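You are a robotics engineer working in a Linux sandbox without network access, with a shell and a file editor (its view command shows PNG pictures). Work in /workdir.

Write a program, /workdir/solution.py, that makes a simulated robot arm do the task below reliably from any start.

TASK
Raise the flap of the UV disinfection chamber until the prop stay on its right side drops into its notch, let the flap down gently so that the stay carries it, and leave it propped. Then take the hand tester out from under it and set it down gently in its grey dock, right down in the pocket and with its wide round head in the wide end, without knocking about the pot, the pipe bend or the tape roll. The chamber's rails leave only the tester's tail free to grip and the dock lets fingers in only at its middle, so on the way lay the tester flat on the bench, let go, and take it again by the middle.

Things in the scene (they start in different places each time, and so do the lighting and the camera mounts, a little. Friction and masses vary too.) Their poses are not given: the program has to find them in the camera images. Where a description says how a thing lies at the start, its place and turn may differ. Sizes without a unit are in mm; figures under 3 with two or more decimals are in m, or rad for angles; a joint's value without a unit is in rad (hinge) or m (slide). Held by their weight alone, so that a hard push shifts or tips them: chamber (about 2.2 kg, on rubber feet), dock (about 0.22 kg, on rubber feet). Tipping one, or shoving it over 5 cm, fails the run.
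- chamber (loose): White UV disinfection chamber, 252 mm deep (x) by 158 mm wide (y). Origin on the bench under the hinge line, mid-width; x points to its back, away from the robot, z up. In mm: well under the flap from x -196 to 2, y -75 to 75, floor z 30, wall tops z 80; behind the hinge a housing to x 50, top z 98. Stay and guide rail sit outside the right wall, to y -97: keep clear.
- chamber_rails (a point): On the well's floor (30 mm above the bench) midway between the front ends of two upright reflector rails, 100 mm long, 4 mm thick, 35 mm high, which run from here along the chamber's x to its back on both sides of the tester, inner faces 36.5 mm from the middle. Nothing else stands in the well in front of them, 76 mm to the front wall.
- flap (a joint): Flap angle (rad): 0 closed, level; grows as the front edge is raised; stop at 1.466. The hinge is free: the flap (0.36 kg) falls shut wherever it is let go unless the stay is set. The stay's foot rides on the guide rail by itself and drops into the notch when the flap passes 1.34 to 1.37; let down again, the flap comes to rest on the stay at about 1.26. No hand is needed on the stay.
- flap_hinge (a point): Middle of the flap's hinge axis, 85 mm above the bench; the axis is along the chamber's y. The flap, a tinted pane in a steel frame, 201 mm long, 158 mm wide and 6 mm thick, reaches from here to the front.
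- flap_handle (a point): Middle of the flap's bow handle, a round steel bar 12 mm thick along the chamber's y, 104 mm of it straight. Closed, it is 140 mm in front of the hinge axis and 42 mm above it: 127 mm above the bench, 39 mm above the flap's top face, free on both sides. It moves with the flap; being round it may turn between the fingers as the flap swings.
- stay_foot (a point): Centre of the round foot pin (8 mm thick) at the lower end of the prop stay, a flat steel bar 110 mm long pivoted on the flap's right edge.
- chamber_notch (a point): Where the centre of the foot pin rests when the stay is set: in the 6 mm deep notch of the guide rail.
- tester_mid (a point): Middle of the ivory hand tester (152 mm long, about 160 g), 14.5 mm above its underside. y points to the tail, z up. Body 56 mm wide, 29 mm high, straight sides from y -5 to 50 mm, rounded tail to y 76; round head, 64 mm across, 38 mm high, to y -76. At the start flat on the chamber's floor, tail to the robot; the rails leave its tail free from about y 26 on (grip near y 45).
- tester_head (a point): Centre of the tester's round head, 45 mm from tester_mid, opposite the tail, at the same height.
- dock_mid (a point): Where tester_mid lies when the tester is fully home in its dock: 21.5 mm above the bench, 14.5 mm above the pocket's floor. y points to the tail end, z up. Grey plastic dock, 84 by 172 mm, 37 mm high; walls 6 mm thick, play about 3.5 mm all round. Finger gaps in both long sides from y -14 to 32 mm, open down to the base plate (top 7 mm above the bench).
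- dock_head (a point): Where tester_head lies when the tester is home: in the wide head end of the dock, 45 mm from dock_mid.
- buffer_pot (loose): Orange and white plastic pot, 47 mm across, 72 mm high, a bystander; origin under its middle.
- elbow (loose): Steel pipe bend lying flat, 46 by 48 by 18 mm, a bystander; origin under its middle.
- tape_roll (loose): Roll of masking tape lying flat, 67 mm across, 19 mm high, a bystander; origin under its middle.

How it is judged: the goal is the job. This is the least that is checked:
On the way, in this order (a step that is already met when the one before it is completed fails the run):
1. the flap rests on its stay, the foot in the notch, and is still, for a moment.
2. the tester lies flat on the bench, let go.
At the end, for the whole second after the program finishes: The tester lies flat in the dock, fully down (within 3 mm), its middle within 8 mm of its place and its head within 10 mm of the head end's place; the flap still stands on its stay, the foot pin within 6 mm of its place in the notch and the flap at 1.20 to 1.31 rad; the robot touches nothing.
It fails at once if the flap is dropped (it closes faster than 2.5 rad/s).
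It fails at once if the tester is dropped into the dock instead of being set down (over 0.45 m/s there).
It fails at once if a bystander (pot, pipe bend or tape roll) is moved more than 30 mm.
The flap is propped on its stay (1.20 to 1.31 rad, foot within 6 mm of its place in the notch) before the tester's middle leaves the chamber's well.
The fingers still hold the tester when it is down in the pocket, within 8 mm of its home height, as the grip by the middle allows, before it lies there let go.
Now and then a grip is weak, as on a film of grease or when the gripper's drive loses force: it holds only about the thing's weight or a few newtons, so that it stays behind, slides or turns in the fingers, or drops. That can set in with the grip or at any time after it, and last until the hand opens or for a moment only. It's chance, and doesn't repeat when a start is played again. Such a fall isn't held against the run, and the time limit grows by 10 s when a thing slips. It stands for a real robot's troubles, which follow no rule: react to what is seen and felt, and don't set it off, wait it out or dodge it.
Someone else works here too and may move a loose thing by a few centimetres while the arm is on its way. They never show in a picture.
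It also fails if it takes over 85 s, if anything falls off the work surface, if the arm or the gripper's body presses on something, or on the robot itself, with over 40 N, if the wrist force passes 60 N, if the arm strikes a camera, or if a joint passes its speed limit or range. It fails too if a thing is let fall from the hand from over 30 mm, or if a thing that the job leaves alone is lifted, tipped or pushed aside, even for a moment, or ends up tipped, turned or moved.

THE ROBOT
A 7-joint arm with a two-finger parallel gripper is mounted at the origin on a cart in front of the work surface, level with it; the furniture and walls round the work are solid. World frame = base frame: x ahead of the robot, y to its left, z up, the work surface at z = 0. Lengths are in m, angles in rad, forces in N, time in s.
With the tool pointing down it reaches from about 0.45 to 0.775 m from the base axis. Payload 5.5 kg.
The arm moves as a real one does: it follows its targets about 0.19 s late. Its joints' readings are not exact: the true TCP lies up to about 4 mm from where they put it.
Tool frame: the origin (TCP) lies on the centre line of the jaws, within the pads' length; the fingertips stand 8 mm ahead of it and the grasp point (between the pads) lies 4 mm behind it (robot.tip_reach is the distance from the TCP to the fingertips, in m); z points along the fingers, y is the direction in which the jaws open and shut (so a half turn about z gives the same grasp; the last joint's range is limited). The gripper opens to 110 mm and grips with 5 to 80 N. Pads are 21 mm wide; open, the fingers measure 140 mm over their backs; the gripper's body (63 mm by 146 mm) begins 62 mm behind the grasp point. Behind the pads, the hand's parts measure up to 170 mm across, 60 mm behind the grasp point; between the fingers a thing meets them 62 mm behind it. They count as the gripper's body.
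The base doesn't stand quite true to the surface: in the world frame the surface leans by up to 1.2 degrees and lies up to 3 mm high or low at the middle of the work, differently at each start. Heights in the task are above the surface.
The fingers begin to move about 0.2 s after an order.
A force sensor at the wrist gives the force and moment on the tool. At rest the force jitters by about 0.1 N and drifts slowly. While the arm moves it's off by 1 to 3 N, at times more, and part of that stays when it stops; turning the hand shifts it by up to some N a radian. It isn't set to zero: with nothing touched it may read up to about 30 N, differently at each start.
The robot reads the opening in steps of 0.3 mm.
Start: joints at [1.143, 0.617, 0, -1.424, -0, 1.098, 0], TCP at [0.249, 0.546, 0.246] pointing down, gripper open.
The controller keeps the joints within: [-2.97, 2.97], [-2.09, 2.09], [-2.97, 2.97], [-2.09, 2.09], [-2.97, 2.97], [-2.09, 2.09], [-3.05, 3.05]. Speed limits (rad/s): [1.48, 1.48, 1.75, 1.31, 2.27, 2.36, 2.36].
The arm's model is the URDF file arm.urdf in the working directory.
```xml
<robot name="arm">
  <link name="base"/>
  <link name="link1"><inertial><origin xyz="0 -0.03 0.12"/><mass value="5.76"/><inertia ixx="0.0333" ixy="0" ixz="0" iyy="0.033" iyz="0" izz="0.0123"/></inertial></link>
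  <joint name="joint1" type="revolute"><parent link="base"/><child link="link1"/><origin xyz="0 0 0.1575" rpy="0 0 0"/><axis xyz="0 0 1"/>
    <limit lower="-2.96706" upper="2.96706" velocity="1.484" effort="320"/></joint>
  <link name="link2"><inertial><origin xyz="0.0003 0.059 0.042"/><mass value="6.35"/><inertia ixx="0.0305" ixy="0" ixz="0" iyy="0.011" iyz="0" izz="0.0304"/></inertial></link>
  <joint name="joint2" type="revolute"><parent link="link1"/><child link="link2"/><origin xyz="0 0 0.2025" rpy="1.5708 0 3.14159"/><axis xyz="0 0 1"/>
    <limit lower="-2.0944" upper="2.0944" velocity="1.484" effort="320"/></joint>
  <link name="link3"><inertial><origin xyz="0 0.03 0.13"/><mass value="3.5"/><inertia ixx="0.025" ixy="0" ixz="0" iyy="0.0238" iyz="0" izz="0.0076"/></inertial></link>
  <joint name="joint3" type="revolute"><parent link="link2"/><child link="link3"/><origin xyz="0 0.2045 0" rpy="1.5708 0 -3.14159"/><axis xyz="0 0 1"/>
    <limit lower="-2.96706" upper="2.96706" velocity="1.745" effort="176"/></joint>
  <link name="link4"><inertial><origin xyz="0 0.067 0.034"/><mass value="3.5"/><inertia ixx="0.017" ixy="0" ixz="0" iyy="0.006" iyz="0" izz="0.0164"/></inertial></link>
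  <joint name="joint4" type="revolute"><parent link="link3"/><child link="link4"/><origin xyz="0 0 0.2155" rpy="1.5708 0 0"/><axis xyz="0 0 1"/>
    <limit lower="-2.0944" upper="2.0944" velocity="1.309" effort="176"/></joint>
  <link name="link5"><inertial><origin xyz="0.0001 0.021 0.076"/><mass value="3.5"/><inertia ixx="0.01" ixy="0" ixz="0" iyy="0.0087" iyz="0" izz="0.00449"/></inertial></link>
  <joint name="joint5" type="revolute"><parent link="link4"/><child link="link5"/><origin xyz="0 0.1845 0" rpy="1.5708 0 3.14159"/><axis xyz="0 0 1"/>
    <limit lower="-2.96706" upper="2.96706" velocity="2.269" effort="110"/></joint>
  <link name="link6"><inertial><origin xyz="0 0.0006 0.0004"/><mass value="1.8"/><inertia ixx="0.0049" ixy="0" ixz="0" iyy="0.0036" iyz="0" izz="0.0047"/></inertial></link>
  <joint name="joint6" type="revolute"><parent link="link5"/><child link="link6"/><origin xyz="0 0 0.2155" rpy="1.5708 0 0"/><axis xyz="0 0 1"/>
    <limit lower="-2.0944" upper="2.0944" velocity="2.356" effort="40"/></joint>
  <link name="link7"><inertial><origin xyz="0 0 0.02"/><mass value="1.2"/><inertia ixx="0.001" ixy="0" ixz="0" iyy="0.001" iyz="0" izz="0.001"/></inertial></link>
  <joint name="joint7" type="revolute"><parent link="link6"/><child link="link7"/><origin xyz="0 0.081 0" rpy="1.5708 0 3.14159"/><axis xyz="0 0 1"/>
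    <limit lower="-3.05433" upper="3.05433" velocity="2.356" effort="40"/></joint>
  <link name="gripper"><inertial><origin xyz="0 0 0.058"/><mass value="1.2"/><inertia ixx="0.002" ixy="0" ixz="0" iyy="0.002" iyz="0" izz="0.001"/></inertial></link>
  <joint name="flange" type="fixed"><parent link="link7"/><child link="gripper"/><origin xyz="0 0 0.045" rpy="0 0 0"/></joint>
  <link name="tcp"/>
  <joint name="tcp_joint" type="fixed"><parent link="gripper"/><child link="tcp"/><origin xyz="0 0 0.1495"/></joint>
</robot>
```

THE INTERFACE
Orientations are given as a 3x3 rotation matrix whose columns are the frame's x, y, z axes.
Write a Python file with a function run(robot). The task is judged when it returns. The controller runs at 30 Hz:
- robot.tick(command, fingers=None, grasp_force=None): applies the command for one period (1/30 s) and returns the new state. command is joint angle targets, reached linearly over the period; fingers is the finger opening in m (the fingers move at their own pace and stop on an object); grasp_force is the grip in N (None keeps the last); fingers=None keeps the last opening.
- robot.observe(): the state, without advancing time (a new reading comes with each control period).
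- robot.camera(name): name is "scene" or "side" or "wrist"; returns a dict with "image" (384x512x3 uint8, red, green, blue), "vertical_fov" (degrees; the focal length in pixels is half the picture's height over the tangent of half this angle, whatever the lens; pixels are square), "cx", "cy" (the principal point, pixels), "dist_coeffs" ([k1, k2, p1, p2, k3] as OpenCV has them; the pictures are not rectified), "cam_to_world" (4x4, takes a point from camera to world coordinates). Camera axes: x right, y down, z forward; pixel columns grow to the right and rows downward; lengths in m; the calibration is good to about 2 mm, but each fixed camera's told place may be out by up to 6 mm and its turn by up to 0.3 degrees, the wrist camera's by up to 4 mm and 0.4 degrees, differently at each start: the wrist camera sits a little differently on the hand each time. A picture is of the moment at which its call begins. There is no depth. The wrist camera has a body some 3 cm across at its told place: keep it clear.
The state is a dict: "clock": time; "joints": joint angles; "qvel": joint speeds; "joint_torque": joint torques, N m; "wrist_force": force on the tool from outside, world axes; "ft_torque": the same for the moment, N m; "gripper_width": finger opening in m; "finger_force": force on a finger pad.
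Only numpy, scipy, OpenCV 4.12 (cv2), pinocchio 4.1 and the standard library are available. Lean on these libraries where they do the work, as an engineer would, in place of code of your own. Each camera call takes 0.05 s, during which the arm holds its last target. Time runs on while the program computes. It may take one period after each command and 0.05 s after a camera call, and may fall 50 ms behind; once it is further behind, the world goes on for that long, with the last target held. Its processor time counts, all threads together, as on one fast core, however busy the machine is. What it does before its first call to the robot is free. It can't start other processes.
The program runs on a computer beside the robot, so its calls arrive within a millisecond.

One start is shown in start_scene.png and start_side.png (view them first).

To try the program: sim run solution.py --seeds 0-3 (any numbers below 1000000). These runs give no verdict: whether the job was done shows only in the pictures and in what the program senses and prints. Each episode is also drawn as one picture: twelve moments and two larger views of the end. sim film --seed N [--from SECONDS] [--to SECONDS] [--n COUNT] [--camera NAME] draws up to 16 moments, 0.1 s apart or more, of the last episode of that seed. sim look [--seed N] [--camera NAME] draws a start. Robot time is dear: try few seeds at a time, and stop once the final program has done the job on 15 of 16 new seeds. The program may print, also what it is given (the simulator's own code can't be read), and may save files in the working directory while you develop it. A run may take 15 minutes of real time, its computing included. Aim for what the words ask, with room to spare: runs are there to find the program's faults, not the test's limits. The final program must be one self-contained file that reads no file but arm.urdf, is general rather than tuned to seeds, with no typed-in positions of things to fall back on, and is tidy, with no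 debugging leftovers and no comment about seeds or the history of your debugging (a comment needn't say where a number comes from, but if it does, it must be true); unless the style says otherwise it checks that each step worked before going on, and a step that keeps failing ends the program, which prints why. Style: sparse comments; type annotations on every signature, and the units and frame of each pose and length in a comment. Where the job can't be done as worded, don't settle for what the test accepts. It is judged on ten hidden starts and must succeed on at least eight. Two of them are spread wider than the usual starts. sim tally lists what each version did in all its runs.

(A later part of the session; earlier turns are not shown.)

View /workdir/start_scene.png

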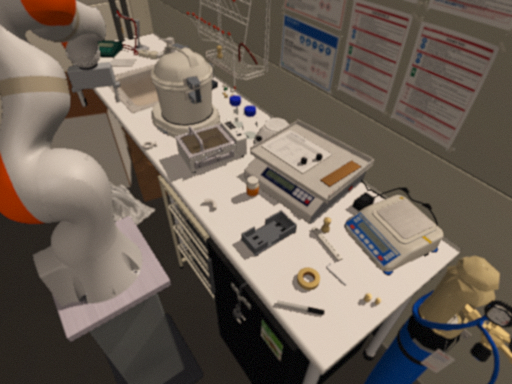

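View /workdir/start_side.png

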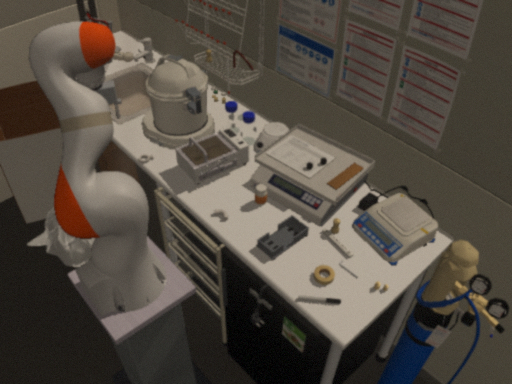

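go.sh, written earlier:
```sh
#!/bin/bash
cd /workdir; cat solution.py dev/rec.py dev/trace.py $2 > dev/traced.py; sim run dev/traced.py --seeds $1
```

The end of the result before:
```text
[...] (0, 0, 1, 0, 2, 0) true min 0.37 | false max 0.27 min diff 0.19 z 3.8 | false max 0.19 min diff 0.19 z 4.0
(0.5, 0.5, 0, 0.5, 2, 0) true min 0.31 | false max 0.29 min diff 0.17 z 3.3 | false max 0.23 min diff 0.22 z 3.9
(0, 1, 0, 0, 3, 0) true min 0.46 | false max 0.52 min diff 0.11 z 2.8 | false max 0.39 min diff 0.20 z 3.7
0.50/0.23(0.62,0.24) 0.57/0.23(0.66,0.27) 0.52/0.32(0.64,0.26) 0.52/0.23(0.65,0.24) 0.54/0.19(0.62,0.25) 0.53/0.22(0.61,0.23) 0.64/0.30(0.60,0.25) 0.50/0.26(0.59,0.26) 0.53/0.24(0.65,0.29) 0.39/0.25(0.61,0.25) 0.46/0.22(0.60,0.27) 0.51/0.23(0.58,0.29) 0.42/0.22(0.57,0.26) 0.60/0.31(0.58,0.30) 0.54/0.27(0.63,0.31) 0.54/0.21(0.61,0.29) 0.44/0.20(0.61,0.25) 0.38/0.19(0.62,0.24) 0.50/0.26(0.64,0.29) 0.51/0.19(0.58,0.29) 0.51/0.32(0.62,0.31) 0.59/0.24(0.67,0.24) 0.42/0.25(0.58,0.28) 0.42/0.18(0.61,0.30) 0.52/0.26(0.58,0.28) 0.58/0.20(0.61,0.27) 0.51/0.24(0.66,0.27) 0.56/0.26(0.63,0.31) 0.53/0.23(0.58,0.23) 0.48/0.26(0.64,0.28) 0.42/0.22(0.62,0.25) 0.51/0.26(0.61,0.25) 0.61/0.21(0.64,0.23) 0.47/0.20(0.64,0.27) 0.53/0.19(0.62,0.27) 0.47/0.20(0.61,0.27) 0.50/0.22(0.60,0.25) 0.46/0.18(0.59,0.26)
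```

```bash
cd /workdir && cat > dev/e23.py <<'E'
from dev.ed import Ed
e=Ed()
e.between('def search(','def fit(','''def best_match(scores: Callable[[float], Array], grid: Grid, degrees: Sequence[float]) -> tuple[Array, float]:
    """Best pose on a grid and its score, given the scores of all cells for an angle (rad)."""
    best = (-np.inf, (0, 0), 0.0)
    for angle in np.radians(degrees):
        _, peak, _, where = cv2.minMaxLoc(scores(angle))
        best = max(best, (peak, where, angle))
    return grid.place(*best[1]) @ turn(z=best[2]), best[0]


def correlate(values: Array, kernel: Array) -> Array:
    return cv2.filter2D(values, -1, kernel, borderType=cv2.BORDER_REPLICATE)


def search(evidence: Array, marks: Marks, grid: Grid, degrees: Sequence[float], border: float) -> tuple[Array, float]:
    """Pose on a grid at which marks best match an evidence map (0 to 1), and its score (at most 1)."""
    return best_match(lambda angle: correlate(evidence, marks.kernel(angle, grid.cell, border)), grid, degrees)


''')
e.between('def spot_dock(','def find_chamber(','''def spot_dock(pictures: Sequence[Picture]) -> Array:
    """Rough dock pose from the fixed cameras, perhaps end for end: an evenly tinted patch, darker than all round."""
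    grid = within_reach(shift(z=DOCK_RIM / 2), 0.005)
    rgb = bench_view(pictures, grid)
    dim, warm = np.clip(dimness(rgb), 0, 1.3), warmth(rgb)

    def scores(angle: float) -> Array:
        masks = [stamp([outline], angle, grid.cell) for outline in (DOCK_OUTLINE, *BESIDE_DOCK)]
        inside, *sides = (mask / mask.sum() for mask in masks)
        darker_sides = np.sort([correlate(dim, side) for side in sides], axis=0)[2:]
        mottle = np.sqrt(np.abs(correlate(warm ** 2, inside) - correlate(warm, inside) ** 2))
        return correlate(dim, inside) - darker_sides.mean(axis=0) - 2.5 * mottle

    pose, score = best_match(scores, grid, range(-90, 90, 6))
    if score < 0.15:
        raise Failure("the dock is not in sight")
    return raised(pose, -DOCK_RIM / 2)


''')
e.rep('''DOCK_BODY = Marks([rectangle(0, 0, 0, 0.172, 0.084)], darkness, 0.3)
''','''DOCK_OUTLINE = rectangle(0, 0, 0, 0.172, 0.084)
BESIDE_DOCK = [rectangle(0, 0.062, 0, 0.172, 0.02), rectangle(0, -0.062, 0, 0.172, 0.02),
               rectangle(0.106, 0, 0, 0.02, 0.084), rectangle(-0.106, 0, 0, 0.02, 0.084)]
''')
e.rep("DOCK_BODY.outlines[0]","DOCK_OUTLINE")
e.rep("spot_dock(self.surveys[0], self.bench)","spot_dock(self.surveys[0])")
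e.rep('''def find_tester(picture: Picture, hand: Array | None = None) -> Array | None:
    """Tester pose, at any slant that shows its button and display; `hand` is the TCP pose if it is held."""
''','''def find_tester(picture: Picture, hand: Array | None = None, expected: Array | None = None) -> Array | None:
    """Tester pose, at any slant that shows its button and display.

    If it is held, `hand` is the TCP pose and `expected` the tester's pose should it not have slipped.
    """
''')
e.rep('''    guesses = []
''','''    guesses = [] if expected is None else [(np.inf, expected)]
''')
e.rep("find_tester(picture, hand) if self.holding()","find_tester(picture, hand, hand @ self.in_hand) if self.holding()")
e.rep('''        upright = inv(tester)''','''        self.in_hand = inv(hand) @ tester
        upright = inv(tester)''')
e.rep('''        arm.fingers(CLOSED, FIRM_GRIP)
''','''        arm.fingers(CLOSED, FIRM_GRIP)
        self.in_hand = inv(grip)
''')
e.rep('''        self.grip = np.eye(4)  # TCP''','''        self.in_hand = np.eye(4)  # held tester in the tool frame, as last seen
        self.grip = np.eye(4)  # TCP''')
e.rep('''        spot = self.choose_spot(self.held(), self.grip, 0.15)
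''','''        if self.in_well(self.held()):
            self.carry(*self.way_out(self.held())[3:], speed=0.15, watched=False)
        spot = self.choose_spot(self.held(), self.grip, 0.15)
''')
e.save()
E
python3 -m dev.e23; awk 'length>120' solution.py; sed -i 's/spot_dock(ps,np.eye(4))/spot_dock(ps)/' dev/*.py
cat > dev/t20.py <<'E'
from dev.t16 import *
t=time.process_time(); print(*['(%.2f %.2f %d)'%(*(D:=spot_dock(ps))[:2,3],np.degrees(heading(D))) for k,ps in loads()]); print((time.process_time()-t)/38)
for fn in sorted(glob.glob('data/r_*.pkl'),key=os.path.getmtime)[1:]:
    o,log=pickle.load(open(fn,'rb'))
    if len(o)<20: continue
    E=mount_error(o[2],arm.fk(o[2]['state']['joints'])); out=[]; L=None; bad=[]
    for i,c in enumerate(o):
        if i<10 or c['name']!='wrist' or not .04<c['state']['gripper_width']<.06: continue
        p=Picture(c,E); H=arm.fk(c['state']['joints'])
        if o[i-1]['state']['gripper_width']>.06:
            T=find_tester(Picture(o[i-1],E)); L=inv(grip_at(MIDDLE)) if (inv(T)@H)[0,3]>-.025 else inv(grip_at(TAIL,.17)); first=i
        a=find_tester(p,H); b=find_tester(p,H,H@L)
        f=lambda T:np.nan if T is None else np.degrees(pin.log3((inv(T)@H@DOWN)[:3,:3])[1])
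        if not abs(f(a)-f(b))<2: bad.append('%d: %.0f->%.0f'%(i,f(a),f(b)))
    print(fn,bad)
E
python3 -m dev.t20
```

```text
(0.49 -0.21 -6) (0.49 -0.29 0) (0.50 -0.18 -24) (0.46 -0.23 0) (0.47 -0.21 18) (0.49 -0.19 -12) (0.47 -0.16 -18) (0.46 -0.27 18) (0.49 -0.24 -29) (0.47 -0.30 48) (0.50 -0.14 -12) (0.48 -0.10 6) (0.50 -0.18 18) (0.49 -0.11 29) (0.47 -0.20 18) (0.48 -0.23 -29) (0.47 -0.24 -29) (0.47 -0.26 -18) (0.47 -0.23 18) (0.47 -0.15 24) (0.50 -0.25 -6) (0.50 -0.22 18) (0.49 -0.26 0) (0.45 -0.10 -6) (0.49 -0.16 -12) (0.46 -0.24 -18) (0.48 -0.23 18) (0.45 -0.28 18) (0.44 -0.16 6) (0.49 -0.28 -36) (0.49 -0.25 -24) (0.47 -0.19 24) (0.46 -0.27 18) (0.44 -0.17 -24) (0.48 -0.18 6) (0.49 -0.24 18) (0.49 -0.09 6) (0.48 -0.15 18)
0.6127553065526316
data/r_92026.pkl []
data/r_11622.pkl []
data/r_60061.pkl ['34: 0->-2', '36: 0->-2', '39: 1->-2', '41: 1->-2', '45: 0->-2', '46: 0->-2', '47: -0->-2', '48: 0->-2', '49: 0->-2', '50: 0->-2', '51: 0->-2', '52: 0->-2', '53: -0->-2', '54: 0->-2', '55: 0->-2']
data/r_60864.pkl []
data/r_38653.pkl []
data/r_75934.pkl []
data/r_344.pkl ['62: -4->-2']
data/r_41180.pkl []
data/r_88992.pkl ['28: nan->nan']
data/r_99009.pkl []
data/r_6990.pkl []
data/r_4794.pkl ['32: -21->-18', '45: -4->0']
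data/r_79912.pkl []
data/r_31511.pkl ['45: -3->-5']
data/r_3087.pkl []
data/r_89211.pkl ['52: 30->-2', '54: 13->-1', '55: 30->-1', '57: 12->-2', '58: 30->-2', '59: 25->-1']
```

```bash
cd /workdir && sed -i 's/grid, range(-24, 25, 3), 0.004)/grid, range(-33, 34, 3), 0.004)/' solution.py && dev/go.sh 205,301,302,309 2>&1 | cut -c1-200
```

```text
seed 205: ran (50.83 s, 0.36 s of it while the program computed)
  peaks (forces smoothed over 0.04 s; joint_speed as a share of its limit): {'wrist_N': 16.82, 'joint_speed': 0.7}; upsets: ['dock was moved 21 mm at 24.5 s']
  printed:
    0.0 spot_chamber [600.0 250.0 0.0 h-4.0 s0.0] 
    0.0 spot_dock [490.0 -95.0 0.0 h6.0 s0.0] 
    2.7 find_chamber [593.3 243.8 -0.7 h-5.1 s0.2] 
    3.9 find_chamber [594.1 243.1 -0.2 h-5.1 s0.2] 
    13.2 prop None 1.233 lean 0.20 give [-1.2  0.2  0. ]
    15.6 find_chamber None 
    18.2 locate_tester [492.7 249.5 29.6 h-6.7 s0.2] True 
    18.2 choose_grip [-44.3 0.0 13.6 h180.0 s9.7] 0.076 False 
    18.2 choose_spot [510.0 -275.0 1.6 h-73.9 s0.2] 
    21.3 note_grip None grip [-44.8 -0.1 13.3 h180.0 s9.7] droop -0.0 w 54.8
    31.1 touch True [497.4 -231.9 11.7 h106.1 s9.9]
    31.1 let_go above floor -0.0
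    33.3 locate_tester [509.9 -273.6 -1.4 h-73.7 s0.2] True 
    33.3 choose_grip [-9.0 0.0 13.5 h180.0 s0.0] 0.076 True 
    36.2 note_grip None grip [-9.6 -0.4 12.9 h179.7 s0.0] droop 0.0 w 53.9
    39.9 find_dock [487.1 -119.7 0.6 h7.4 s0.1] 
    43.9 touch False [477.6 -121.3 42.7 h-172.9 s0.1]
    45.2 touch False [477.6 -121.3 26.9 h-172.9 s0.1]
    47.2 touch True [477.6 -121.3 19.8 h-172.9 s0.1]
    47.2 let_go above floor [-0.1 0.1 -0.8 h0.0 s0.0]
    49.4 locate_tester [487.0 -119.4 7.0 h7.0 s0.1] True 
    The flap is propped and the tester is in its dock.
    rec 3087
seed 301: ran (23.04 s, 0.29 s of it while the program computed)
  peaks (forces smoothed over 0.04 s; joint_speed as a share of its limit): {'wrist_N': 11.13, 'joint_speed': 0.7}
  printed:
    0.0 spot_chamber [630.0 305.0 0.0 h-8.0 s0.0] 
    0.0 spot_dock [465.0 -205.0 0.0 h18.0 s0.0] 
    2.9 find_chamber [626.5 308.2 -5.7 h-7.3 s0.6] 
    4.0 find_chamber [626.4 307.8 -5.7 h-7.3 s1.1] 
    13.2 prop None 1.237 lean 0.20 give [-0.2  0.4  0. ]
    15.8 find_chamber None 
    Gave up: the tester is not in sight, or not face up
    rec 14115
seed 302: ran (55.03 s, 0.46 s of it while the program computed)
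  peaks (forces smoothed over 0.04 s; joint_speed as a share of its limit): {'wrist_N': 18.88, 'joint_speed': 0.7}; upsets: ['dock was moved 35 mm at 24.5 s']
  printed:
    0.0 spot_chamber [580.0 300.0 0.0 h4.0 s0.0] 
    0.0 spot_dock [485.0 -115.0 0.0 h30.0 s0.0] 
    2.7 find_chamber [579.7 300.9 0.9 h0.5 s0.2] 
    3.8 find_chamber [580.9 300.9 0.9 h0.4 s0.4] 
    13.1 prop None 1.234 lean 0.20 give [-0.8  0.7  0. ]
    15.6 find_chamber None 
    18.1 locate_tester [476.9 298.3 30.0 h1.0 s0.4] True 
    18.1 choose_grip [-44.3 0.0 13.6 h180.0 s9.7] 0.076 False 
    18.1 choose_spot [450.0 70.0 0.6 h-83.3 s0.4] 
    21.2 note_grip None grip [-44.8 -0.1 13.5 h179.9 s9.7] droop -0.0 w 54.8
    28.9 touch True [444.7 114.6 12.7 h96.5 s9.9]
    28.9 let_go above floor -0.0
    31.1 locate_tester [449.4 71.1 -0.7 h-83.3 s0.4] True 
    31.1 choose_grip [-9.0 0.0 13.5 h180.0 s0.0] 0.076 True 
    34.1 note_grip None grip [-9.3 -0.5 13.2 h179.8 s0.0] droop 0.0 w 54.2
    tester: the grip went weak
    35.6 let_go above floor 20.1
    37.2 recover [449.2 71.3 -0.7 h-83.5 s0.4] 
    38.0 locate_tester [448.1 78.1 -0.7 h-82.9 s0.4] True 
    38.0 choose_grip [-9.0 0.0 13.5 h180.0 s0.0] 0.076 True 
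    40.9 note_grip None grip [-9.2 -0.5 13.3 h179.9 s0.0] droop 0.0 w 54.2
    44.8 find_dock [451.9 -97.0 -1.3 h31.6 s0.0] 
    48.4 touch False [444.3 -102.2 41.2 h-148.5 s0.1]
    49.6 touch False [444.3 -102.2 25.3 h-148.5 s0.1]
    51.4 touch True [444.2 -102.2 19.4 h-148.5 s0.1]
    51.4 let_go above floor [-0.1 0.1 0.4 h0.0 s0.0]
    53.6 locate_tester [451.1 -96.7 5.4 h31.5 s0.0] True 
    The flap is propped and the tester is in its dock.
    rec 94346
seed 309: ran (59.18 s, 0.53 s of it while the program computed)
  peaks (forces smoothed over 0.04 s; joint_speed as a share of its limit): {'wrist_N': 10.39, 'joint_speed': 0.7}
  printed:
    0.0 spot_chamber [665.0 240.0 0.0 h-4.0 s0.0] 
    0.0 spot_dock [495.0 -225.0 0.0 h18.0 s0.0] 
    2.8 find_chamber [650.8 235.6 3.4 h-3.6 s0.6] 
    3.9 find_chamber [651.0 235.1 2.0 h-3.6 s1.2] 
    13.2 prop None 1.235 lean 0.20 give [-1.1  0.9  0. ]
    15.7 find_chamber None 
    18.4 locate_tester [552.5 239.5 32.9 h-4.0 s1.2] True 
    18.4 choose_grip [-44.3 0.0 13.6 h180.0 s9.7] 0.076 False 
    18.4 choose_spot [460.0 35.0 0.3 h-87.4 s1.2] 
    21.4 note_grip None grip [-45.2 -0.3 13.9 h179.9 s9.7] droop -0.0 w 54.8
    tester: the tester slipped
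    25.2 note_grip None grip [-47.3 0.2 13.4 h179.2 s9.7] droop 19.1 w 54.8
    26.2 note_grip None grip [-47.2 0.0 13.3 h179.4 s9.8] droop 19.8 w 54.8
    26.8 note_grip None grip [-47.3 -0.1 13.7 h179.6 s9.9] droop 19.1 w 54.8
    26.8 choose_spot [460.0 30.0 0.2 h-81.0 s1.2] 
    27.8 note_grip None grip [-47.5 -0.2 13.9 h179.9 s9.9] droop 18.3 w 54.8
    30.9 touch True [455.1 61.8 46.1 h98.9 s9.0]
    32.0 touch False [453.1 73.0 20.0 h98.9 s9.0]
    32.0 note_grip None grip [-46.0 -0.5 17.2 h-179.8 s9.9] droop 0.0 w 55.4
    33.5 touch True [453.0 73.3 15.6 h98.9 s9.0]
    33.5 let_go above floor -0.0
    34.7 recover [460.0 30.0 0.2 h-81.0 s1.2] 
    35.7 locate_tester [459.6 31.1 -2.1 h-81.0 s1.2] True 
    35.7 choose_grip [-9.0 0.0 13.5 h180.0 s0.0] 0.076 True 
    38.6 note_grip None grip [-12.0 -0.4 10.3 h179.8 s0.1] droop -2.2 w 54.2
    tester: the grip went weak
    39.5 note_grip None grip [-10.1 -0.0 10.1 h179.1 s0.7] droop 1.0 w 53.9
    39.5 let_go above floor 3.8
    40.8 recover [460.1 30.1 1.3 h-80.0 s1.2] 
    41.7 locate_tester [460.2 31.6 -1.9 h-80.2 s1.2] True 
    41.7 choose_grip [-9.0 0.0 13.5 h180.0 s0.0] 0.076 True 
    44.7 note_grip None grip [-9.1 -0.8 13.4 h179.5 s0.0] droop 0.0 w 54.2
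    48.5 find_dock [489.2 -220.0 -4.5 h16.1 s0.1] 
    52.2 touch False [480.7 -223.3 38.0 h-164.3 s0.1]
    53.5 touch False [480.6 -223.3 22.2 h-164.3 s0.1]
    55.6 touch True [480.6 -223.3 14.7 h-164.3 s0.1]
    55.6 let_go above floor [-0.1 0.0 -1.1 h-0.0 s0.0]
    57.7 locate_tester [489.8 -219.8 2.5 h15.9 s0.1] True 
    The flap is propped and the tester is in its dock.
    rec 96431
seed 205 drawn, picture: /workdir/pics/film_92_205.png
seed 301 drawn, picture: /workdir/pics/film_92_301.png
seed 302 drawn, picture: /workdir/pics/film_92_302.png
seed 309 drawn, picture: /workdir/pics/film_92_309.png
4 run
```

```bash
cd /workdir && python3 -m dev.fl 14115 && python3 -m dev.sheet 14115 5,8,9,10 && python3 -m dev.t5 14115 5,8,9,10
```

View /workdir/m.png

```text
[(14.8, 15)]
[(2, 2.9), (3, 4.0), (4, 5.9), (5, 15.8), (8, 18.4), (9, 19.9), (10, 21.6)]
5 None 0
8 None 0
9 None 1
10 None 1
```

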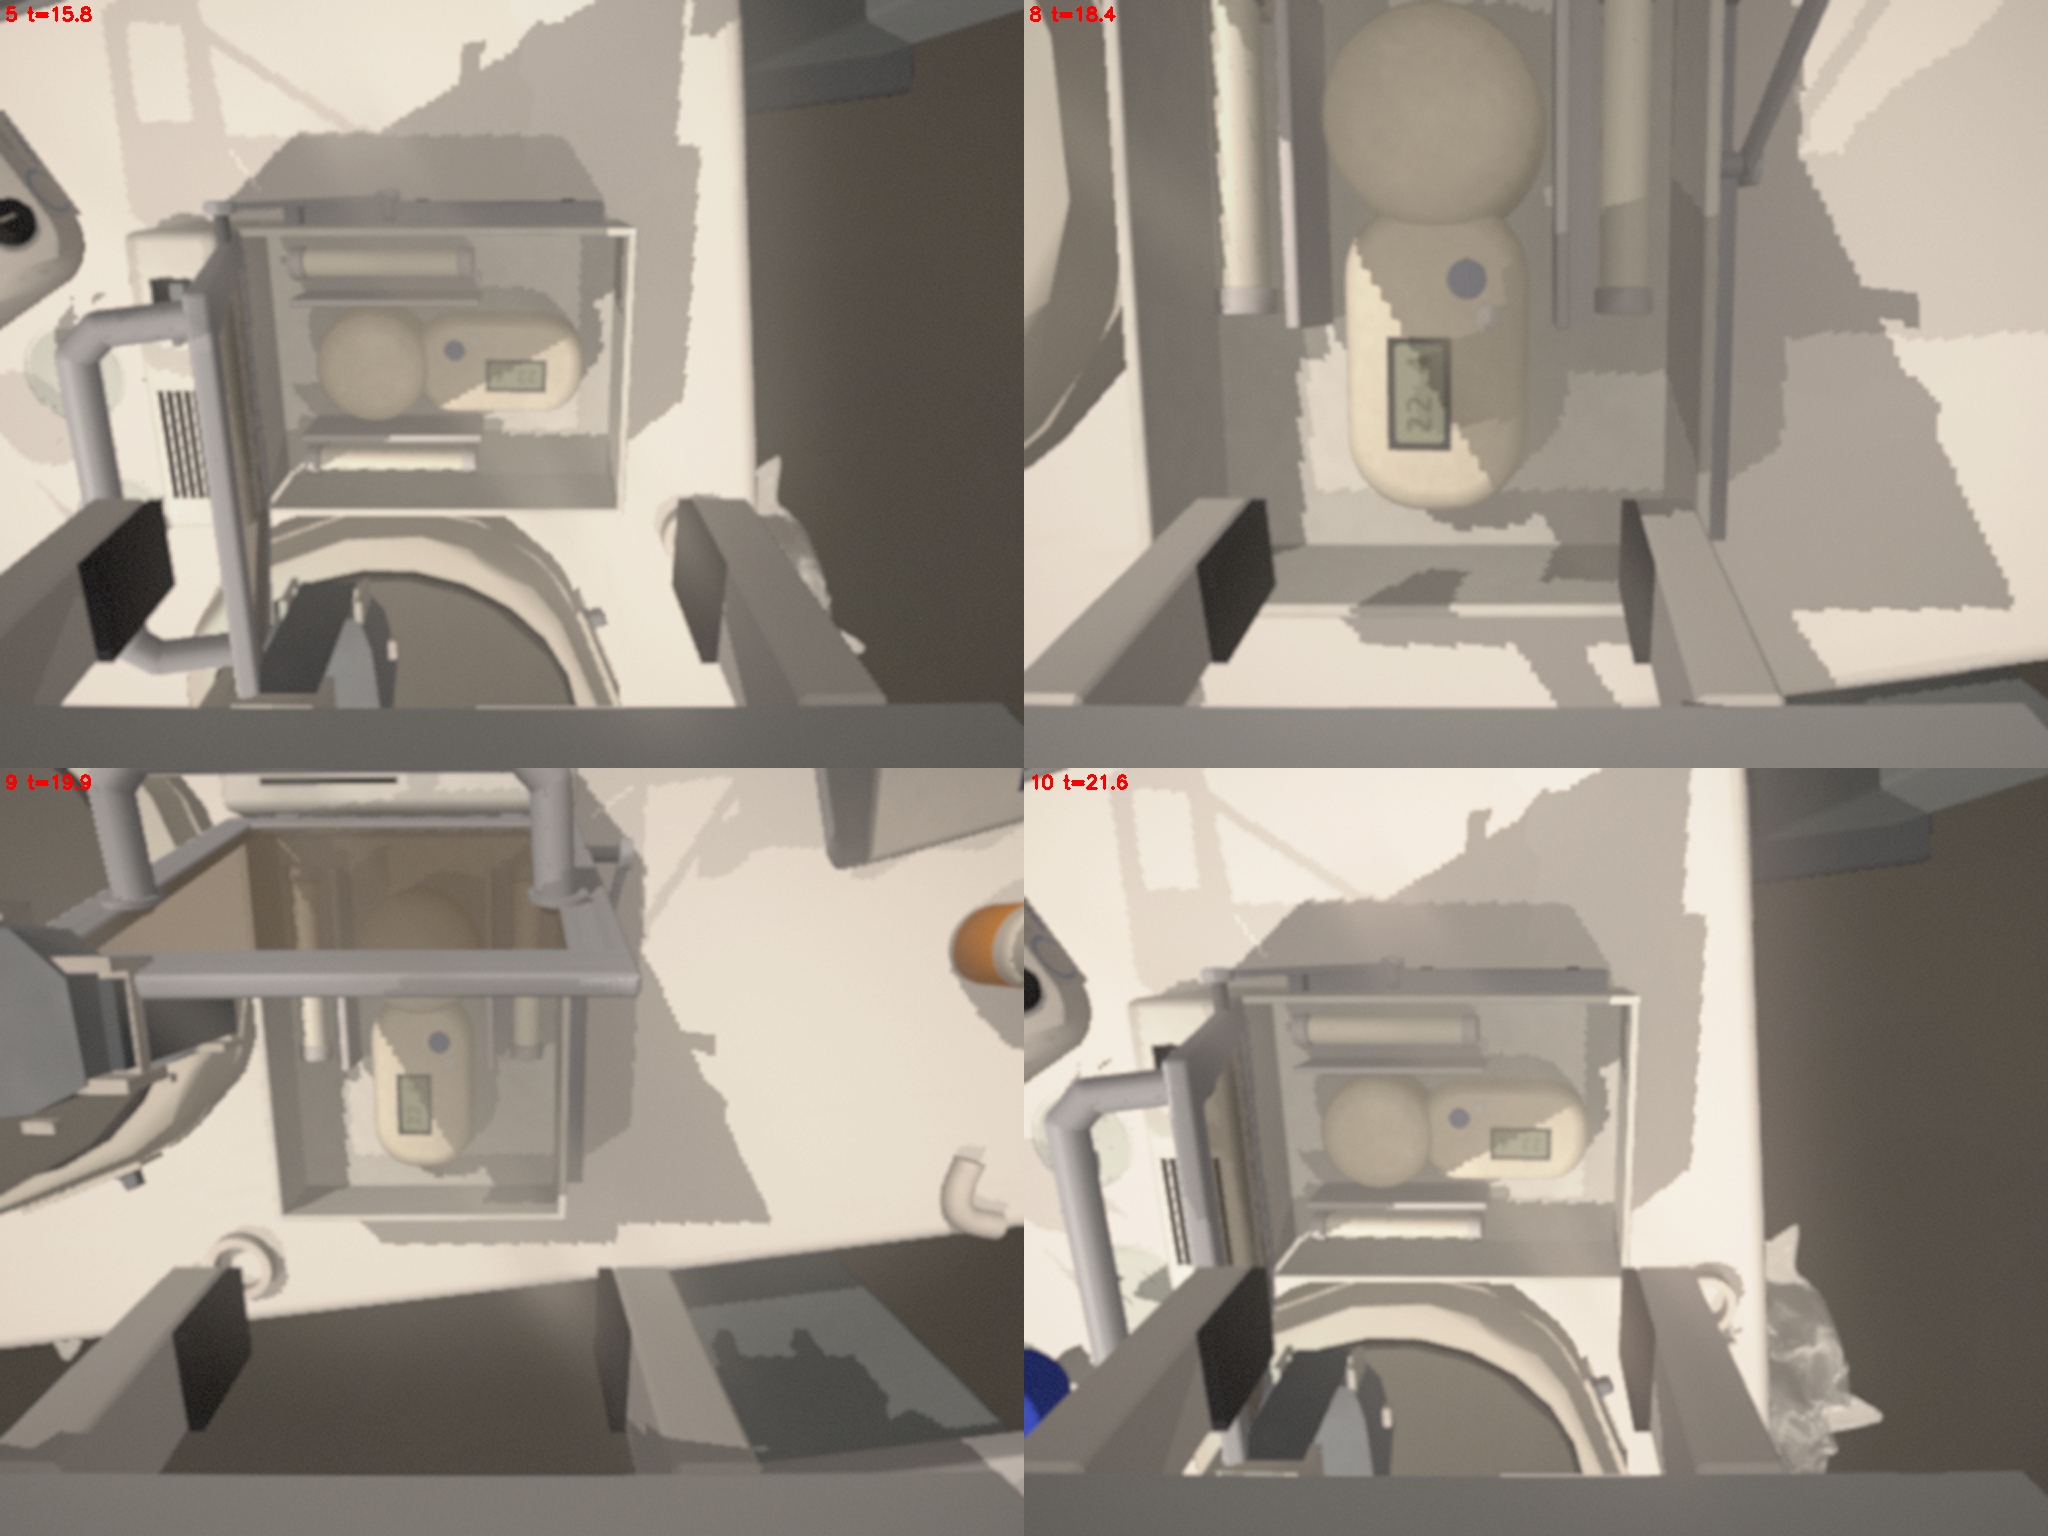

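```bash
cd /workdir && cat > dev/t21.py <<'E'
from dev.t3 import *
o,log=pickle.load(open('data/r_14115.pkl','rb'))
for i,(u,v) in ((8,(221,139)),(5,(227,175)),(9,(219,137))):
    p=Picture(o[i]); b=standout(blueness(p.rgb),51,1.); print(i,p.rgb[v,u],p.rgb[v-15,u],b[v,u-16:u+17:2].round(2))
o,log=pickle.load(open('data/r_96431.pkl','rb')); p=Picture(o[8]); T=find_tester(p); u,v=p.project(apply(T,BUTTON[None]))[0].astype(int);b=standout(blueness(p.rgb),51,1.); print(p.rgb[v,u],p.rgb[v-15,u],b[v,u-16:u+17:2].round(2))
E
python3 -m dev.t21
cat > dev/t22.py <<'E'
# stress test of the wrist finders
from dev.t3 import *
import solution,sys
rng=np.random.default_rng(0)
def haze(im,a,blur=0):
    im=im.astype('f4')
    if blur: im=cv2.GaussianBlur(im,(0,0),blur)
    return im*(1-a)+a*np.array([215,205,195])
def noisy(im,s=1.5): return np.clip(im+rng.normal(0,s,im.shape),0,255).astype('u1')
MODS=dict(plain=lambda im:im,haze25=lambda im:noisy(haze(im,.25)),haze45=lambda im:noisy(haze(im,.45)),blur=lambda im:noisy(haze(im,.15,1.3)),dim=lambda im:noisy(im*.45,2),bright=lambda im:noisy(im*1.5))
cache='data/cases.pkl'
if not os.path.exists(cache):
    cases=[]
    for fn in sorted(glob.glob('data/r_*.pkl'),key=os.path.getmtime):
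        o,log=pickle.load(open(fn,'rb'))
        if len(o)<11: continue
        H=lambda i:arm.fk(o[i]['state']['joints']); W=lambda i:o[i]['state']['gripper_width']
        E=mount_error(o[2],H(2)); ps=[Picture(c) for c in o[:2]]; C0=spot_chamber(ps); C1=find_chamber(Picture(o[2],E),C0); C2=find_chamber(Picture(o[3],E),C1)
        add=lambda *a:cases.append((fn[7:-4],E,*a))
        add('mount',2,o[2],H(2),E); add('chamber',2,o[2],C0,C1); add('chamber',3,o[3],C1,C2); add('handle',4,o[4],C2,C2); D=spot_dock(ps); last=None
        for i in range(6,len(o)):
            if o[i]['name']!='wrist': continue
            p=Picture(o[i],E)
            if W(i)>.07:
                T=find_tester(p)
                if T is not None and H(i)[2,3]<.2: add('tester',i,o[i],None,T); last=T
                elif fn.endswith('14115.pkl') and i==8: add('tester',i,o[i],None,None)
            elif W(i)>.04 and W(i-1)>.07 and last is not None:
                T=find_tester(p,H(i),last)
                if T is not None: add('held',i,o[i],(H(i),last),T)
            elif W(i)>.04 and norm(o[i]['state']['qvel'])<.03 and H(i)[2,3]>.09 and .06<norm((H(i)-D)[:2,3])<.15:
                d=find_dock(p,D)
                if d is not None: add('dock',i,o[i],D,d)
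    pickle.dump(cases,open(cache,'wb'))
cases=pickle.load(open(cache,'rb')); kinds=sys.argv[1].split(',') if len(sys.argv)>1 else ('mount','chamber','handle','tester','held','dock')
for kind in kinds:
  for name,mod in MODS.items():
    bad=[];err=[0];n=0;t=time.process_time()
    for key,E,k,i,shot,arg,ref in cases:
        if k!=kind: continue
        n+=1; s=dict(shot,image=mod(shot['image'])); p=Picture(s,E); pt=np.zeros(3)
        if k=='mount': r=mount_error(s,arg); pt=np.array([0,0,.15])
        if k=='chamber': r=find_chamber(p,arg); pt=np.array([-.1,0,.088])
        if k=='handle':
            r,sh=fit(p,PANE,arg,[.003]*3+[.002]*3,(8,3),.005); r=r if sh>=.25 and gap(r,arg)<=.004 else None
        if k=='tester': r=find_tester(p); pt=np.array([-.02,0,.029])
        if k=='held':
            r=find_tester(p,*arg); pt=BUTTON
            if r is not None:
                u=p.project(apply(r,BUTTON[None]))[0]
                try:
                    if norm(button_pixel(p,u)-u)>1.5: bad.append('%s/%d:px'%(key,i))
                except Slipped: bad.append('%s/%d:btn'%(key,i))
        if k=='dock': r=find_dock(p,arg)
        if r is None: bad.append('%s/%d'%(key,i)); continue
        if ref is None: continue
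        e=1e3*norm(apply(r,pt)-apply(ref,pt))
        if e>4: bad.append('%s/%d:%.0fmm'%(key,i,e))
        else: err.append(e)
    print(kind,name,'%d/%d bad'%(len(bad),n),'err %.1f'%np.percentile(err,90),'%.2fs'%((time.process_time()-t)/n),*bad[:7])
E
python3 -m dev.t22
```

```text
8 [96. 94. 95.] [140. 127. 108.] [0.   0.01 0.01 0.09 0.2  0.22 0.22 0.22 0.23 0.23 0.23 0.23 0.2  0.07 0.01 0.   0.  ]
5 [102.  99. 100.] [128. 115. 100.] [0.01 0.   0.   0.   0.   0.04 0.16 0.21 0.21 0.21 0.14 0.04 0.   0.01 0.01 0.   0.  ]
9 [97. 95. 98.] [132. 122. 104.] [0.   0.   0.   0.   0.01 0.04 0.15 0.2  0.21 0.21 0.16 0.05 0.01 0.   0.01 0.   0.  ]
[ 90.  98. 118.] [170. 169. 141.] [0.03 0.03 0.04 0.14 0.37 0.44 0.45 0.45 0.46 0.46 0.47 0.47 0.43 0.23 0.06 0.06 0.05]
mount plain 0/20 bad err 0.0 0.03s
mount haze25 0/20 bad err 0.5 0.05s
mount haze45 0/20 bad err 1.3 0.05s
mount blur 0/20 bad err 0.3 0.05s
mount dim 0/20 bad err 0.2 0.05s
mount bright 0/20 bad err 0.1 0.05s
chamber plain 0/40 bad err 0.0 0.07s
chamber haze25 1/40 bad err 0.3 0.08s 94346/2
chamber haze45 33/40 bad err 0.3 0.08s 23030/2 23030/3 92026/2 92026/3 11622/2 11622/3 60864/2
chamber blur 0/40 bad err 1.0 0.08s
chamber dim 0/40 bad err 0.4 0.08s
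chamber bright 0/40 bad err 1.0 0.08s
handle plain 0/20 bad err 0.8 0.02s
handle haze25 0/20 bad err 0.8 0.03s
handle haze45 17/20 bad err 0.6 0.03s 23030/4 92026/4 11622/4 60864/4 38653/4 344/4 41180/4
handle blur 0/20 bad err 0.9 0.04s
handle dim 0/20 bad err 3.0 0.04s
handle bright 0/20 bad err 0.8 0.03s
tester plain 1/114 bad err 0.0 0.07s 14115/8
tester haze25 23/114 bad err 1.6 0.09s 60864/35:5mm 60864/64 344/36 344/37 99009/33 99009/34 99009/57
tester haze45 106/114 bad err 1.1 0.05s 23030/11 23030/33 23030/34 23030/58 92026/8 92026/11 92026/37
tester blur 11/114 bad err 1.5 0.10s 344/36 99009/33 4794/34 4794/41 14115/8 94346/8 94346/11
tester dim 2/114 bad err 0.7 0.09s 14115/8 94346/34:6mm
tester bright 3/114 bad err 1.1 0.09s 60061/8 60061/11 14115/8
held plain 1/48 bad err 0.0 0.11s 96431/12:px
held haze25 4/48 bad err 1.4 0.12s 4794/36:px 4794/43:px 94346/12:px 96431/12:px
held haze45 37/48 bad err 1.7 0.06s 23030/12:btn 23030/35 92026/39 11622/53 60061/34:btn 60864/12:btn 60864/37
held blur 2/48 bad err 0.5 0.13s 94346/12:px 96431/12:px
held dim 1/48 bad err 0.3 0.12s 96431/12:px
held bright 1/48 bad err 0.4 0.13s 96431/12:px
dock plain 0/39 bad err 0.0 0.10s
dock haze25 0/39 bad err 1.9 0.12s
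dock haze45 16/39 bad err 2.3 0.11s 23030/49 23030/50 92026/52 92026/53 11622/66 11622/67 99009/46
dock blur 0/39 bad err 0.9 0.12s
dock dim 0/39 bad err 0.3 0.11s
dock bright 0/39 bad err 0.2 0.11s
```

```bash
cd /workdir && cat > dev/e24.py <<'E'
from dev.ed import Ed
e=Ed()
e.between('def blue_spots(','ANY_WAY =','''def blue_spots(picture: Picture) -> list[Array]:
    """World points (m) of the things most like the tester's blue button, ranged by their size."""
    blue = standout(blueness(picture.rgb), 51, 1.0)
    peaks = cv2.dilate(blue, np.ones((11, 11)))
    mask = (blue > 0.6 * peaks) & (peaks > 0.09)
    spots = []
    for contour in cv2.findContours(mask.astype(np.uint8), cv2.RETR_LIST, cv2.CHAIN_APPROX_NONE)[0]:
        area = cv2.contourArea(contour)
        if 25 < area < 2500 and area > 0.8 * cv2.contourArea(cv2.convexHull(contour)):
            rays = picture.rays(contour[:, 0])
            across = np.arccos(np.min(rays @ rays.T)) + 1.2 / picture.focal  # the contour runs inside the edge
            middle = picture.rays([cv2.fitEllipse(contour)[0]])[0]
            likeness = peaks[contour[0, 0, 1], contour[0, 0, 0]] * area / (across * picture.focal) ** 2
            spots.append((likeness, picture.pose[:3, 3] + middle * 2 * BUTTON_RADIUS / across))
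    return [point for _, point in sorted(spots, key=lambda spot: -spot[0])[:6]]


''')
e.rep("darkness, 0.12)","darkness, 0.07)")
e.rep("0.1255)], warmth, 0.06)","0.1255)], warmth, 0.035)")
e.rep("                  darkness, 0.15)","                  darkness, 0.08)")
e.rep("max(0.2, 0.55 *","max(0.07, 0.55 *")
e.save()
E
cp solution.py dev/solution_b.py; python3 -m dev.e24; python3 -m dev.t22 chamber,handle,tester,held,dock
```

```text
chamber plain 0/40 bad err 0.0 0.07s
chamber haze25 1/40 bad err 0.3 0.09s 94346/2
chamber haze45 2/40 bad err 0.4 0.09s 94346/2 94346/3
chamber blur 0/40 bad err 1.0 0.10s
chamber dim 0/40 bad err 0.3 0.09s
chamber bright 0/40 bad err 0.9 0.09s
handle plain 0/20 bad err 0.7 0.02s
handle haze25 0/20 bad err 0.8 0.04s
handle haze45 0/20 bad err 0.8 0.05s
handle blur 0/20 bad err 0.9 0.05s
handle dim 4/20 bad err 3.3 0.05s 23030/4 92026/4 38653/4 4794/4
handle bright 0/20 bad err 0.8 0.04s
tester plain 1/114 bad err 1.0 0.10s 75934/53:6mm
tester haze25 2/114 bad err 1.6 0.13s 38653/8 94346/34
tester haze45 4/114 bad err 2.3 0.13s 4794/34 94346/34 96431/31 96431/35
tester blur 1/114 bad err 1.3 0.13s 31511/8
tester dim 2/114 bad err 1.3 0.13s 344/36:4mm 94346/33:6mm
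tester bright 0/114 bad err 1.3 0.13s
held plain 1/48 bad err 0.2 0.14s 96431/12:px
held haze25 1/48 bad err 1.3 0.14s 96431/12:px
held haze45 1/48 bad err 1.7 0.14s 96431/12:px
held blur 1/48 bad err 0.6 0.15s 96431/12:px
held dim 1/48 bad err 0.2 0.15s 96431/12:px
held bright 1/48 bad err 0.4 0.17s 96431/12:px
dock plain 0/39 bad err 0.4 0.09s
dock haze25 0/39 bad err 2.0 0.12s
dock haze45 2/39 bad err 2.2 0.12s 94346/53:28mm 94346/54:28mm
dock blur 0/39 bad err 1.0 0.12s
dock dim 0/39 bad err 0.7 0.12s
dock bright 0/39 bad err 0.3 0.12s
```

```bash
cd /workdir && cat > dev/t23.py <<'E'
import sys; sys.argv=['','none']
src=open('dev/t22.py').read().split("cases=pickle.load")[0]; exec(src)
cases=pickle.load(open(cache,'rb')); ims=[]
ff=solution.fit; S=[]
def h(*a):
    r=ff(*a); S.append(round(r[1],2)); return r
solution.fit=h
for key,idx,m in (('94346',2,'haze25'),('38653',8,'haze25'),('31511',8,'blur'),('94346',34,'haze25'),('96431',12,'plain'),('94346',53,'haze45')):
  for k,E,kind,i,shot,arg,ref in cases:
    if (k,i)==(key,idx) and kind!='mount':
        for rep in range(3):
            p=Picture(dict(shot,image=MODS[m](shot['image'])),E); S.clear()
            r={'chamber':lambda:find_chamber(p,arg),'tester':lambda:find_tester(p),'held':lambda:find_tester(p,*arg),'dock':lambda:find_dock(p,arg)}[kind]()
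            print(key,idx,kind,r is not None,S,[(1e3*(b-apply(ref,BUTTON))).round() for b in blue_spots(p) if norm(b-apply(ref,BUTTON))<.05] if kind=='tester' else '')
        b=np.clip(standout(blueness(p.rgb),51,1.)*600,0,255) if kind!='chamber' else np.clip(128+300*(warmth(p.rgb)-np.median(warmth(p.rgb))),0,255)
        ims.append(np.vstack([p.rgb,np.dstack([b]*3)]).astype('u1'))
save('m.png',np.vstack([np.hstack(ims[:3]),np.hstack(ims[3:])]))
E
python3 -m dev.t23
```

View /workdir/m.png

```text
94346 2 chamber False [0.85] 
94346 2 chamber False [0.84] 
94346 2 chamber False [0.86] 
38653 8 tester False [0.47, 0.47, 0.42, 0.42, 0.39, 0.38] [array([  0.,   1., -11.])]
38653 8 tester True [0.56, 0.47, 0.45, 0.47, 0.38, 0.39] [array([  0.,   1., -10.])]
38653 8 tester False [0.42, 0.47, 0.44, 0.45, 0.33, 0.36] [array([ 0.,  1., -8.])]
31511 8 tester False [0.38, 0.38, 0.36, 0.36, 0.24, 0.32] [array([  1.,   1., -15.]), array([22., 28.,  4.])]
31511 8 tester True [1.0] [array([  1.,   1., -17.])]
31511 8 tester False [0.26, 0.27, 0.26, 0.18, 0.24, 0.39] [array([  1.,   2., -19.]), array([22., 27.,  6.])]
94346 34 tester True [0.0, 0.0, 0.0, 1.0] [array([ 0.,  4., -8.])]
94346 34 tester False [0.0, 0.17, 0.0, 0.08, 0.08, 0.0] [array([ 0.,  2., -4.])]
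94346 34 tester False [0.0, 0.0, 0.15, 0.0, 0.15, 0.12] [array([ 0.,  4., -9.])]
96431 12 held True [1.0] 
96431 12 held True [1.0] 
96431 12 held True [1.0] 
94346 53 dock True [0.57] 
94346 53 dock True [0.56] 
94346 53 dock True [0.57]
```

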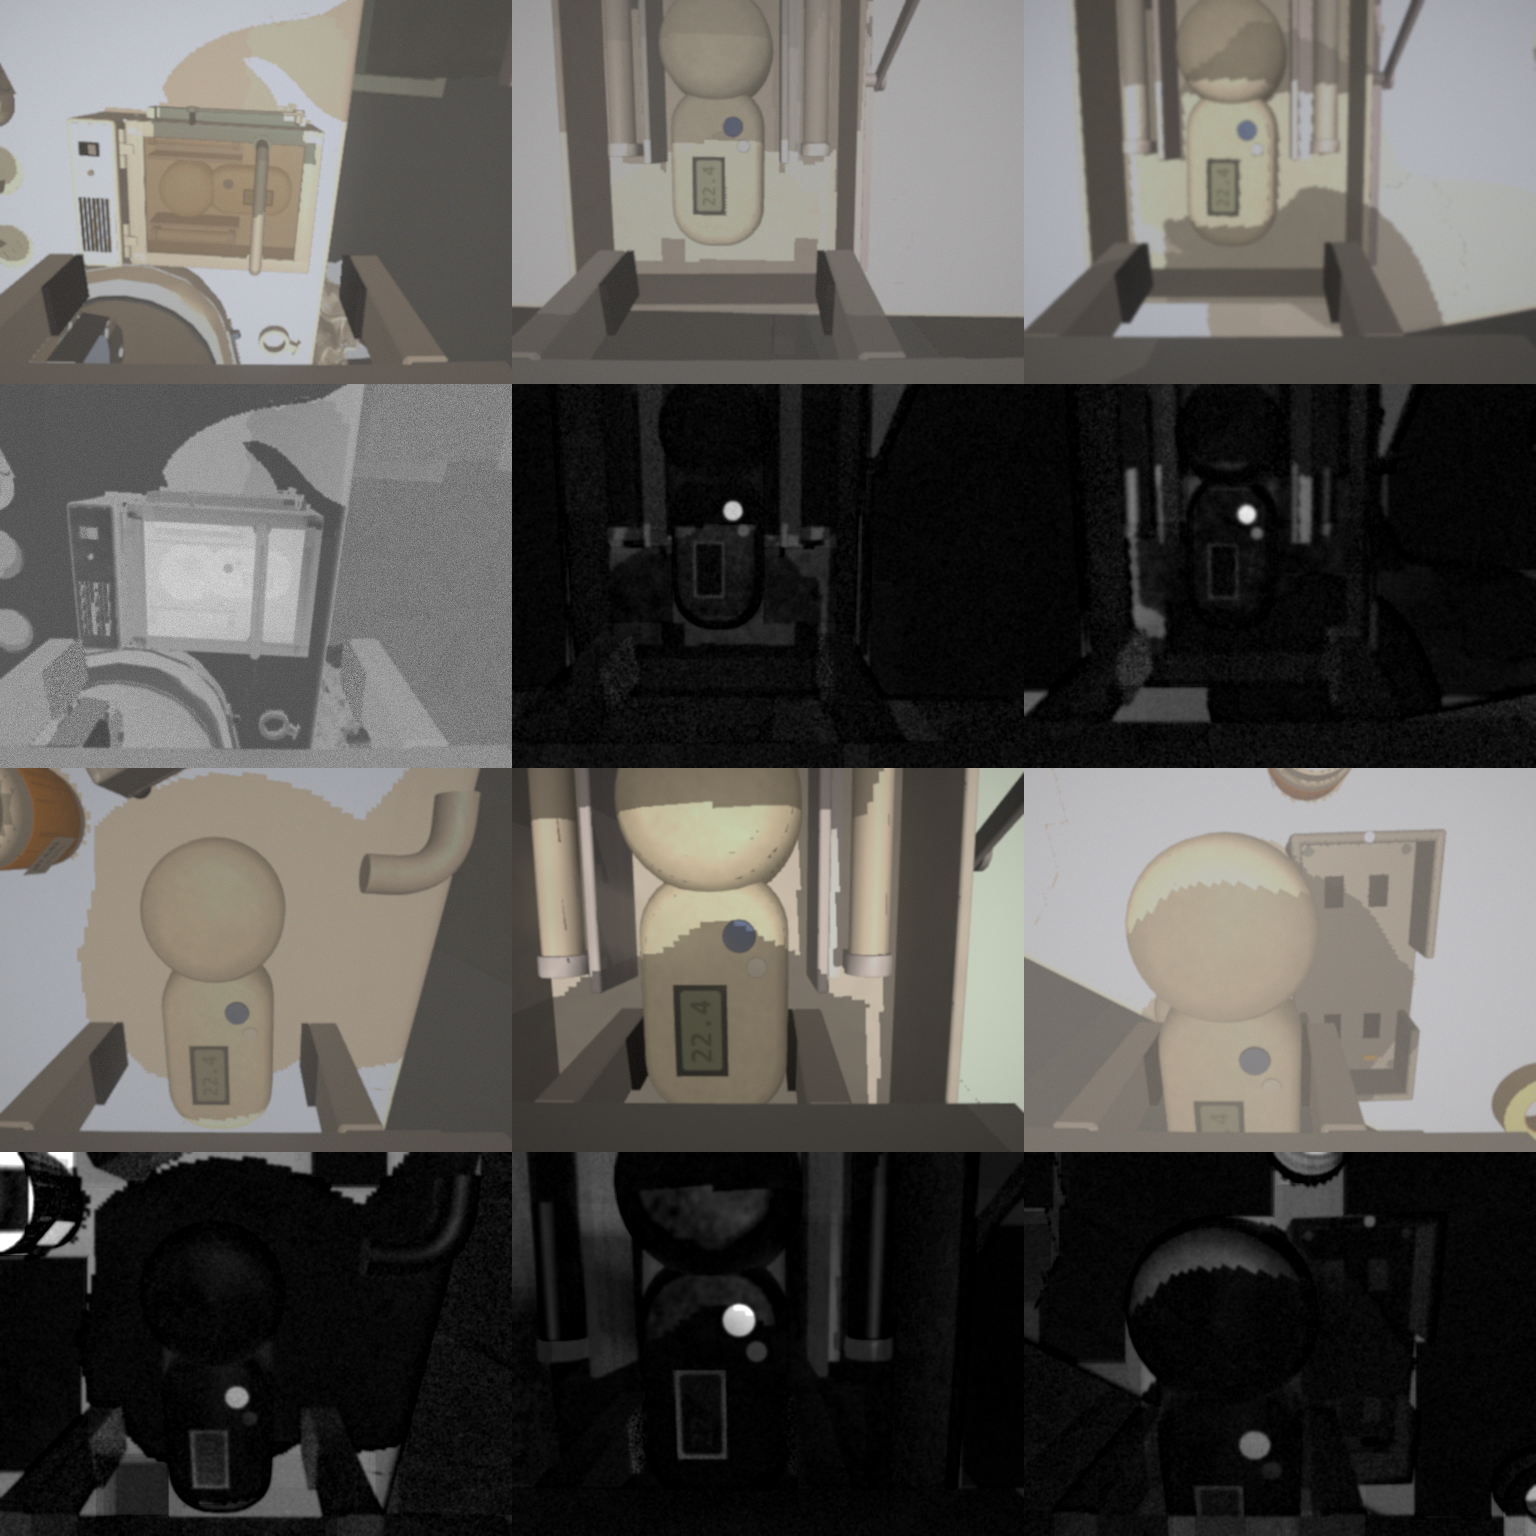

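```bash
cd /workdir && cat > dev/e25.py <<'E'
from dev.ed import Ed
e=Ed()
e.rep("+ 1.2 / picture.focal  # the contour","+ 1.8 / picture.focal  # the contour")
e.rep('''            scores += 0.1 * attitudes[:, 2, 2]
            for index in np.argsort(-scores)[:4]:
''','''            scores += 0.1 * attitudes[:, 2, 2]
            scores[np.argmax(scores * (attitudes[:, 2, 2] > 0.99))] += 0.2  # most often it is level
            for index in np.argsort(-scores)[:4]:
''')
e.rep("display = np.minimum(standout(darkness(rgb), 71, 0.2), standout(green, 71, 0.07))","display = np.sqrt(standout(darkness(rgb), 71, 0.2) * standout(green, 71, 0.07))")
e.rep("return pose if share > 0.5 else None","return pose if share > 0.65 else None")
e.rep("0.1255)], warmth, 0.035)","0.1255)], warmth, 0.04)")
e.rep("gap(seen, self.chamber) > 0.004","gap(seen, self.chamber) > 0.007")
e.rep('''        if chamber is None:
            self.chamber = spot_chamber(self.fixed_pictures())
        else:
            self.chamber = chamber
''','''        if chamber is not None:
            self.chamber = chamber
''')
e.save()
E
python3 -m dev.e25; sed -i 's/gap(r,arg)<=.004/gap(r,arg)<=.007/' dev/t22.py; python3 -m dev.t22 chamber,handle,tester,held,dock; python3 -m dev.t13 | tail -22
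```

```text
chamber plain 0/40 bad err 0.0 0.07s
chamber haze25 1/40 bad err 0.3 0.09s 94346/2
chamber haze45 3/40 bad err 0.4 0.09s 94346/2 94346/3 96431/2
chamber blur 0/40 bad err 1.0 0.09s
chamber dim 0/40 bad err 0.3 0.09s
chamber bright 0/40 bad err 0.9 0.09s
handle plain 0/20 bad err 0.8 0.02s
handle haze25 0/20 bad err 0.8 0.05s
handle haze45 0/20 bad err 0.8 0.04s
handle blur 0/20 bad err 0.9 0.05s
handle dim 1/20 bad err 3.5 0.05s 4794/4:5mm
handle bright 0/20 bad err 0.8 0.04s
tester plain 0/114 bad err 1.2 0.09s
tester haze25 0/114 bad err 2.1 0.11s
tester haze45 2/114 bad err 2.7 0.11s 96431/30:4mm 96431/34:4mm
tester blur 0/114 bad err 1.8 0.11s
tester dim 0/114 bad err 1.2 0.11s
tester bright 0/114 bad err 1.1 0.12s
held plain 1/48 bad err 0.2 0.14s 96431/12:px
held haze25 1/48 bad err 1.3 0.14s 96431/12:px
held haze45 1/48 bad err 1.7 0.15s 96431/12:px
held blur 1/48 bad err 0.6 0.15s 96431/12:px
held dim 1/48 bad err 0.2 0.15s 96431/12:px
held bright 1/48 bad err 0.4 0.17s 96431/12:px
dock plain 4/39 bad err 0.3 0.10s 11622/66 11622/67 75934/67 75934/68
dock haze25 2/39 bad err 1.8 0.13s 11622/66 11622/67
dock haze45 4/39 bad err 1.8 0.13s 11622/66 11622/67 94346/53 94346/54
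dock blur 4/39 bad err 0.8 0.13s 11622/66 11622/67 75934/67 75934/68
dock dim 4/39 bad err 0.7 0.12s 11622/66 11622/67 75934/67 75934/68
dock bright 4/39 bad err 0.3 0.12s 11622/66 11622/67 75934/67 75934/68
data/r_92026.pkl 5:9F 8:3F 11:1F 37:2F 38:0F 62:3F
data/r_11622.pkl 5:9F 8:2F 11:1F 16:2F 19:1F 51:3F 52:3F 77:2F
data/r_60061.pkl 5:9F 8:4F 11:2F 32:3F 33:2F 56:4F
data/r_60864.pkl 5:9F 8:4F 11:3F 35:3F 36:2F 64:3F
data/r_38653.pkl 5:6F 8:2F 11:1F 40:2F 41:2F 62:3F
data/r_75934.pkl 5:None 8:2F 11:2F 16:7F 19:2F 28:2F 31:4F 53:2F 54:1F 77:3F
data/r_344.pkl 5:None 6:5F 8:7F 11:3F 14:1F 36:1F 37:1F 81:2F
data/r_41180.pkl 5:8F 8:1F 11:1F 33:2F 34:2F 51:2F 52:1F 75:3F
data/r_88992.pkl 5:7F 8:1F 11:0F 29:12! 30:52! 31:20!
data/r_99009.pkl 5:9F 8:4F 11:2F 33:1F 34:1F 57:2F
data/r_6990.pkl 5:8F 8:2F 11:3F 15:2F 18:3F 40:3F 41:2F 67:3F
data/r_4794.pkl 5:7F 8:2F 11:1F 34:1F 35:1F 41:1F 42:1F
data/r_79912.pkl 5:8F 8:4F 11:1F 31:1F 32:1F 86:2F
data/r_83892.pkl
data/r_31511.pkl 5:8F 8:3F 11:1F 33:2F 34:1F 46:2F 47:1F 81:2F
data/r_89211.pkl 5:7F 8:1F 11:1F 14:2F 17:1F 33:7! 36:7! 49:2F 50:1F 75:4F
data/r_14115.pkl 5:8F 8:3F 9:6F 10:7F
data/r_3087.pkl 5:6F 8:2F 11:1F 40:3F 41:2F 67:1F
data/r_94346.pkl 5:8F 8:3F 11:2F 33:2F 34:1F 37:2F 38:1F 63:1F
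data/r_96431.pkl 5:5F 8:6F 11:3F 30:2F 31:1F 34:2F 35:2F 60:2F
```

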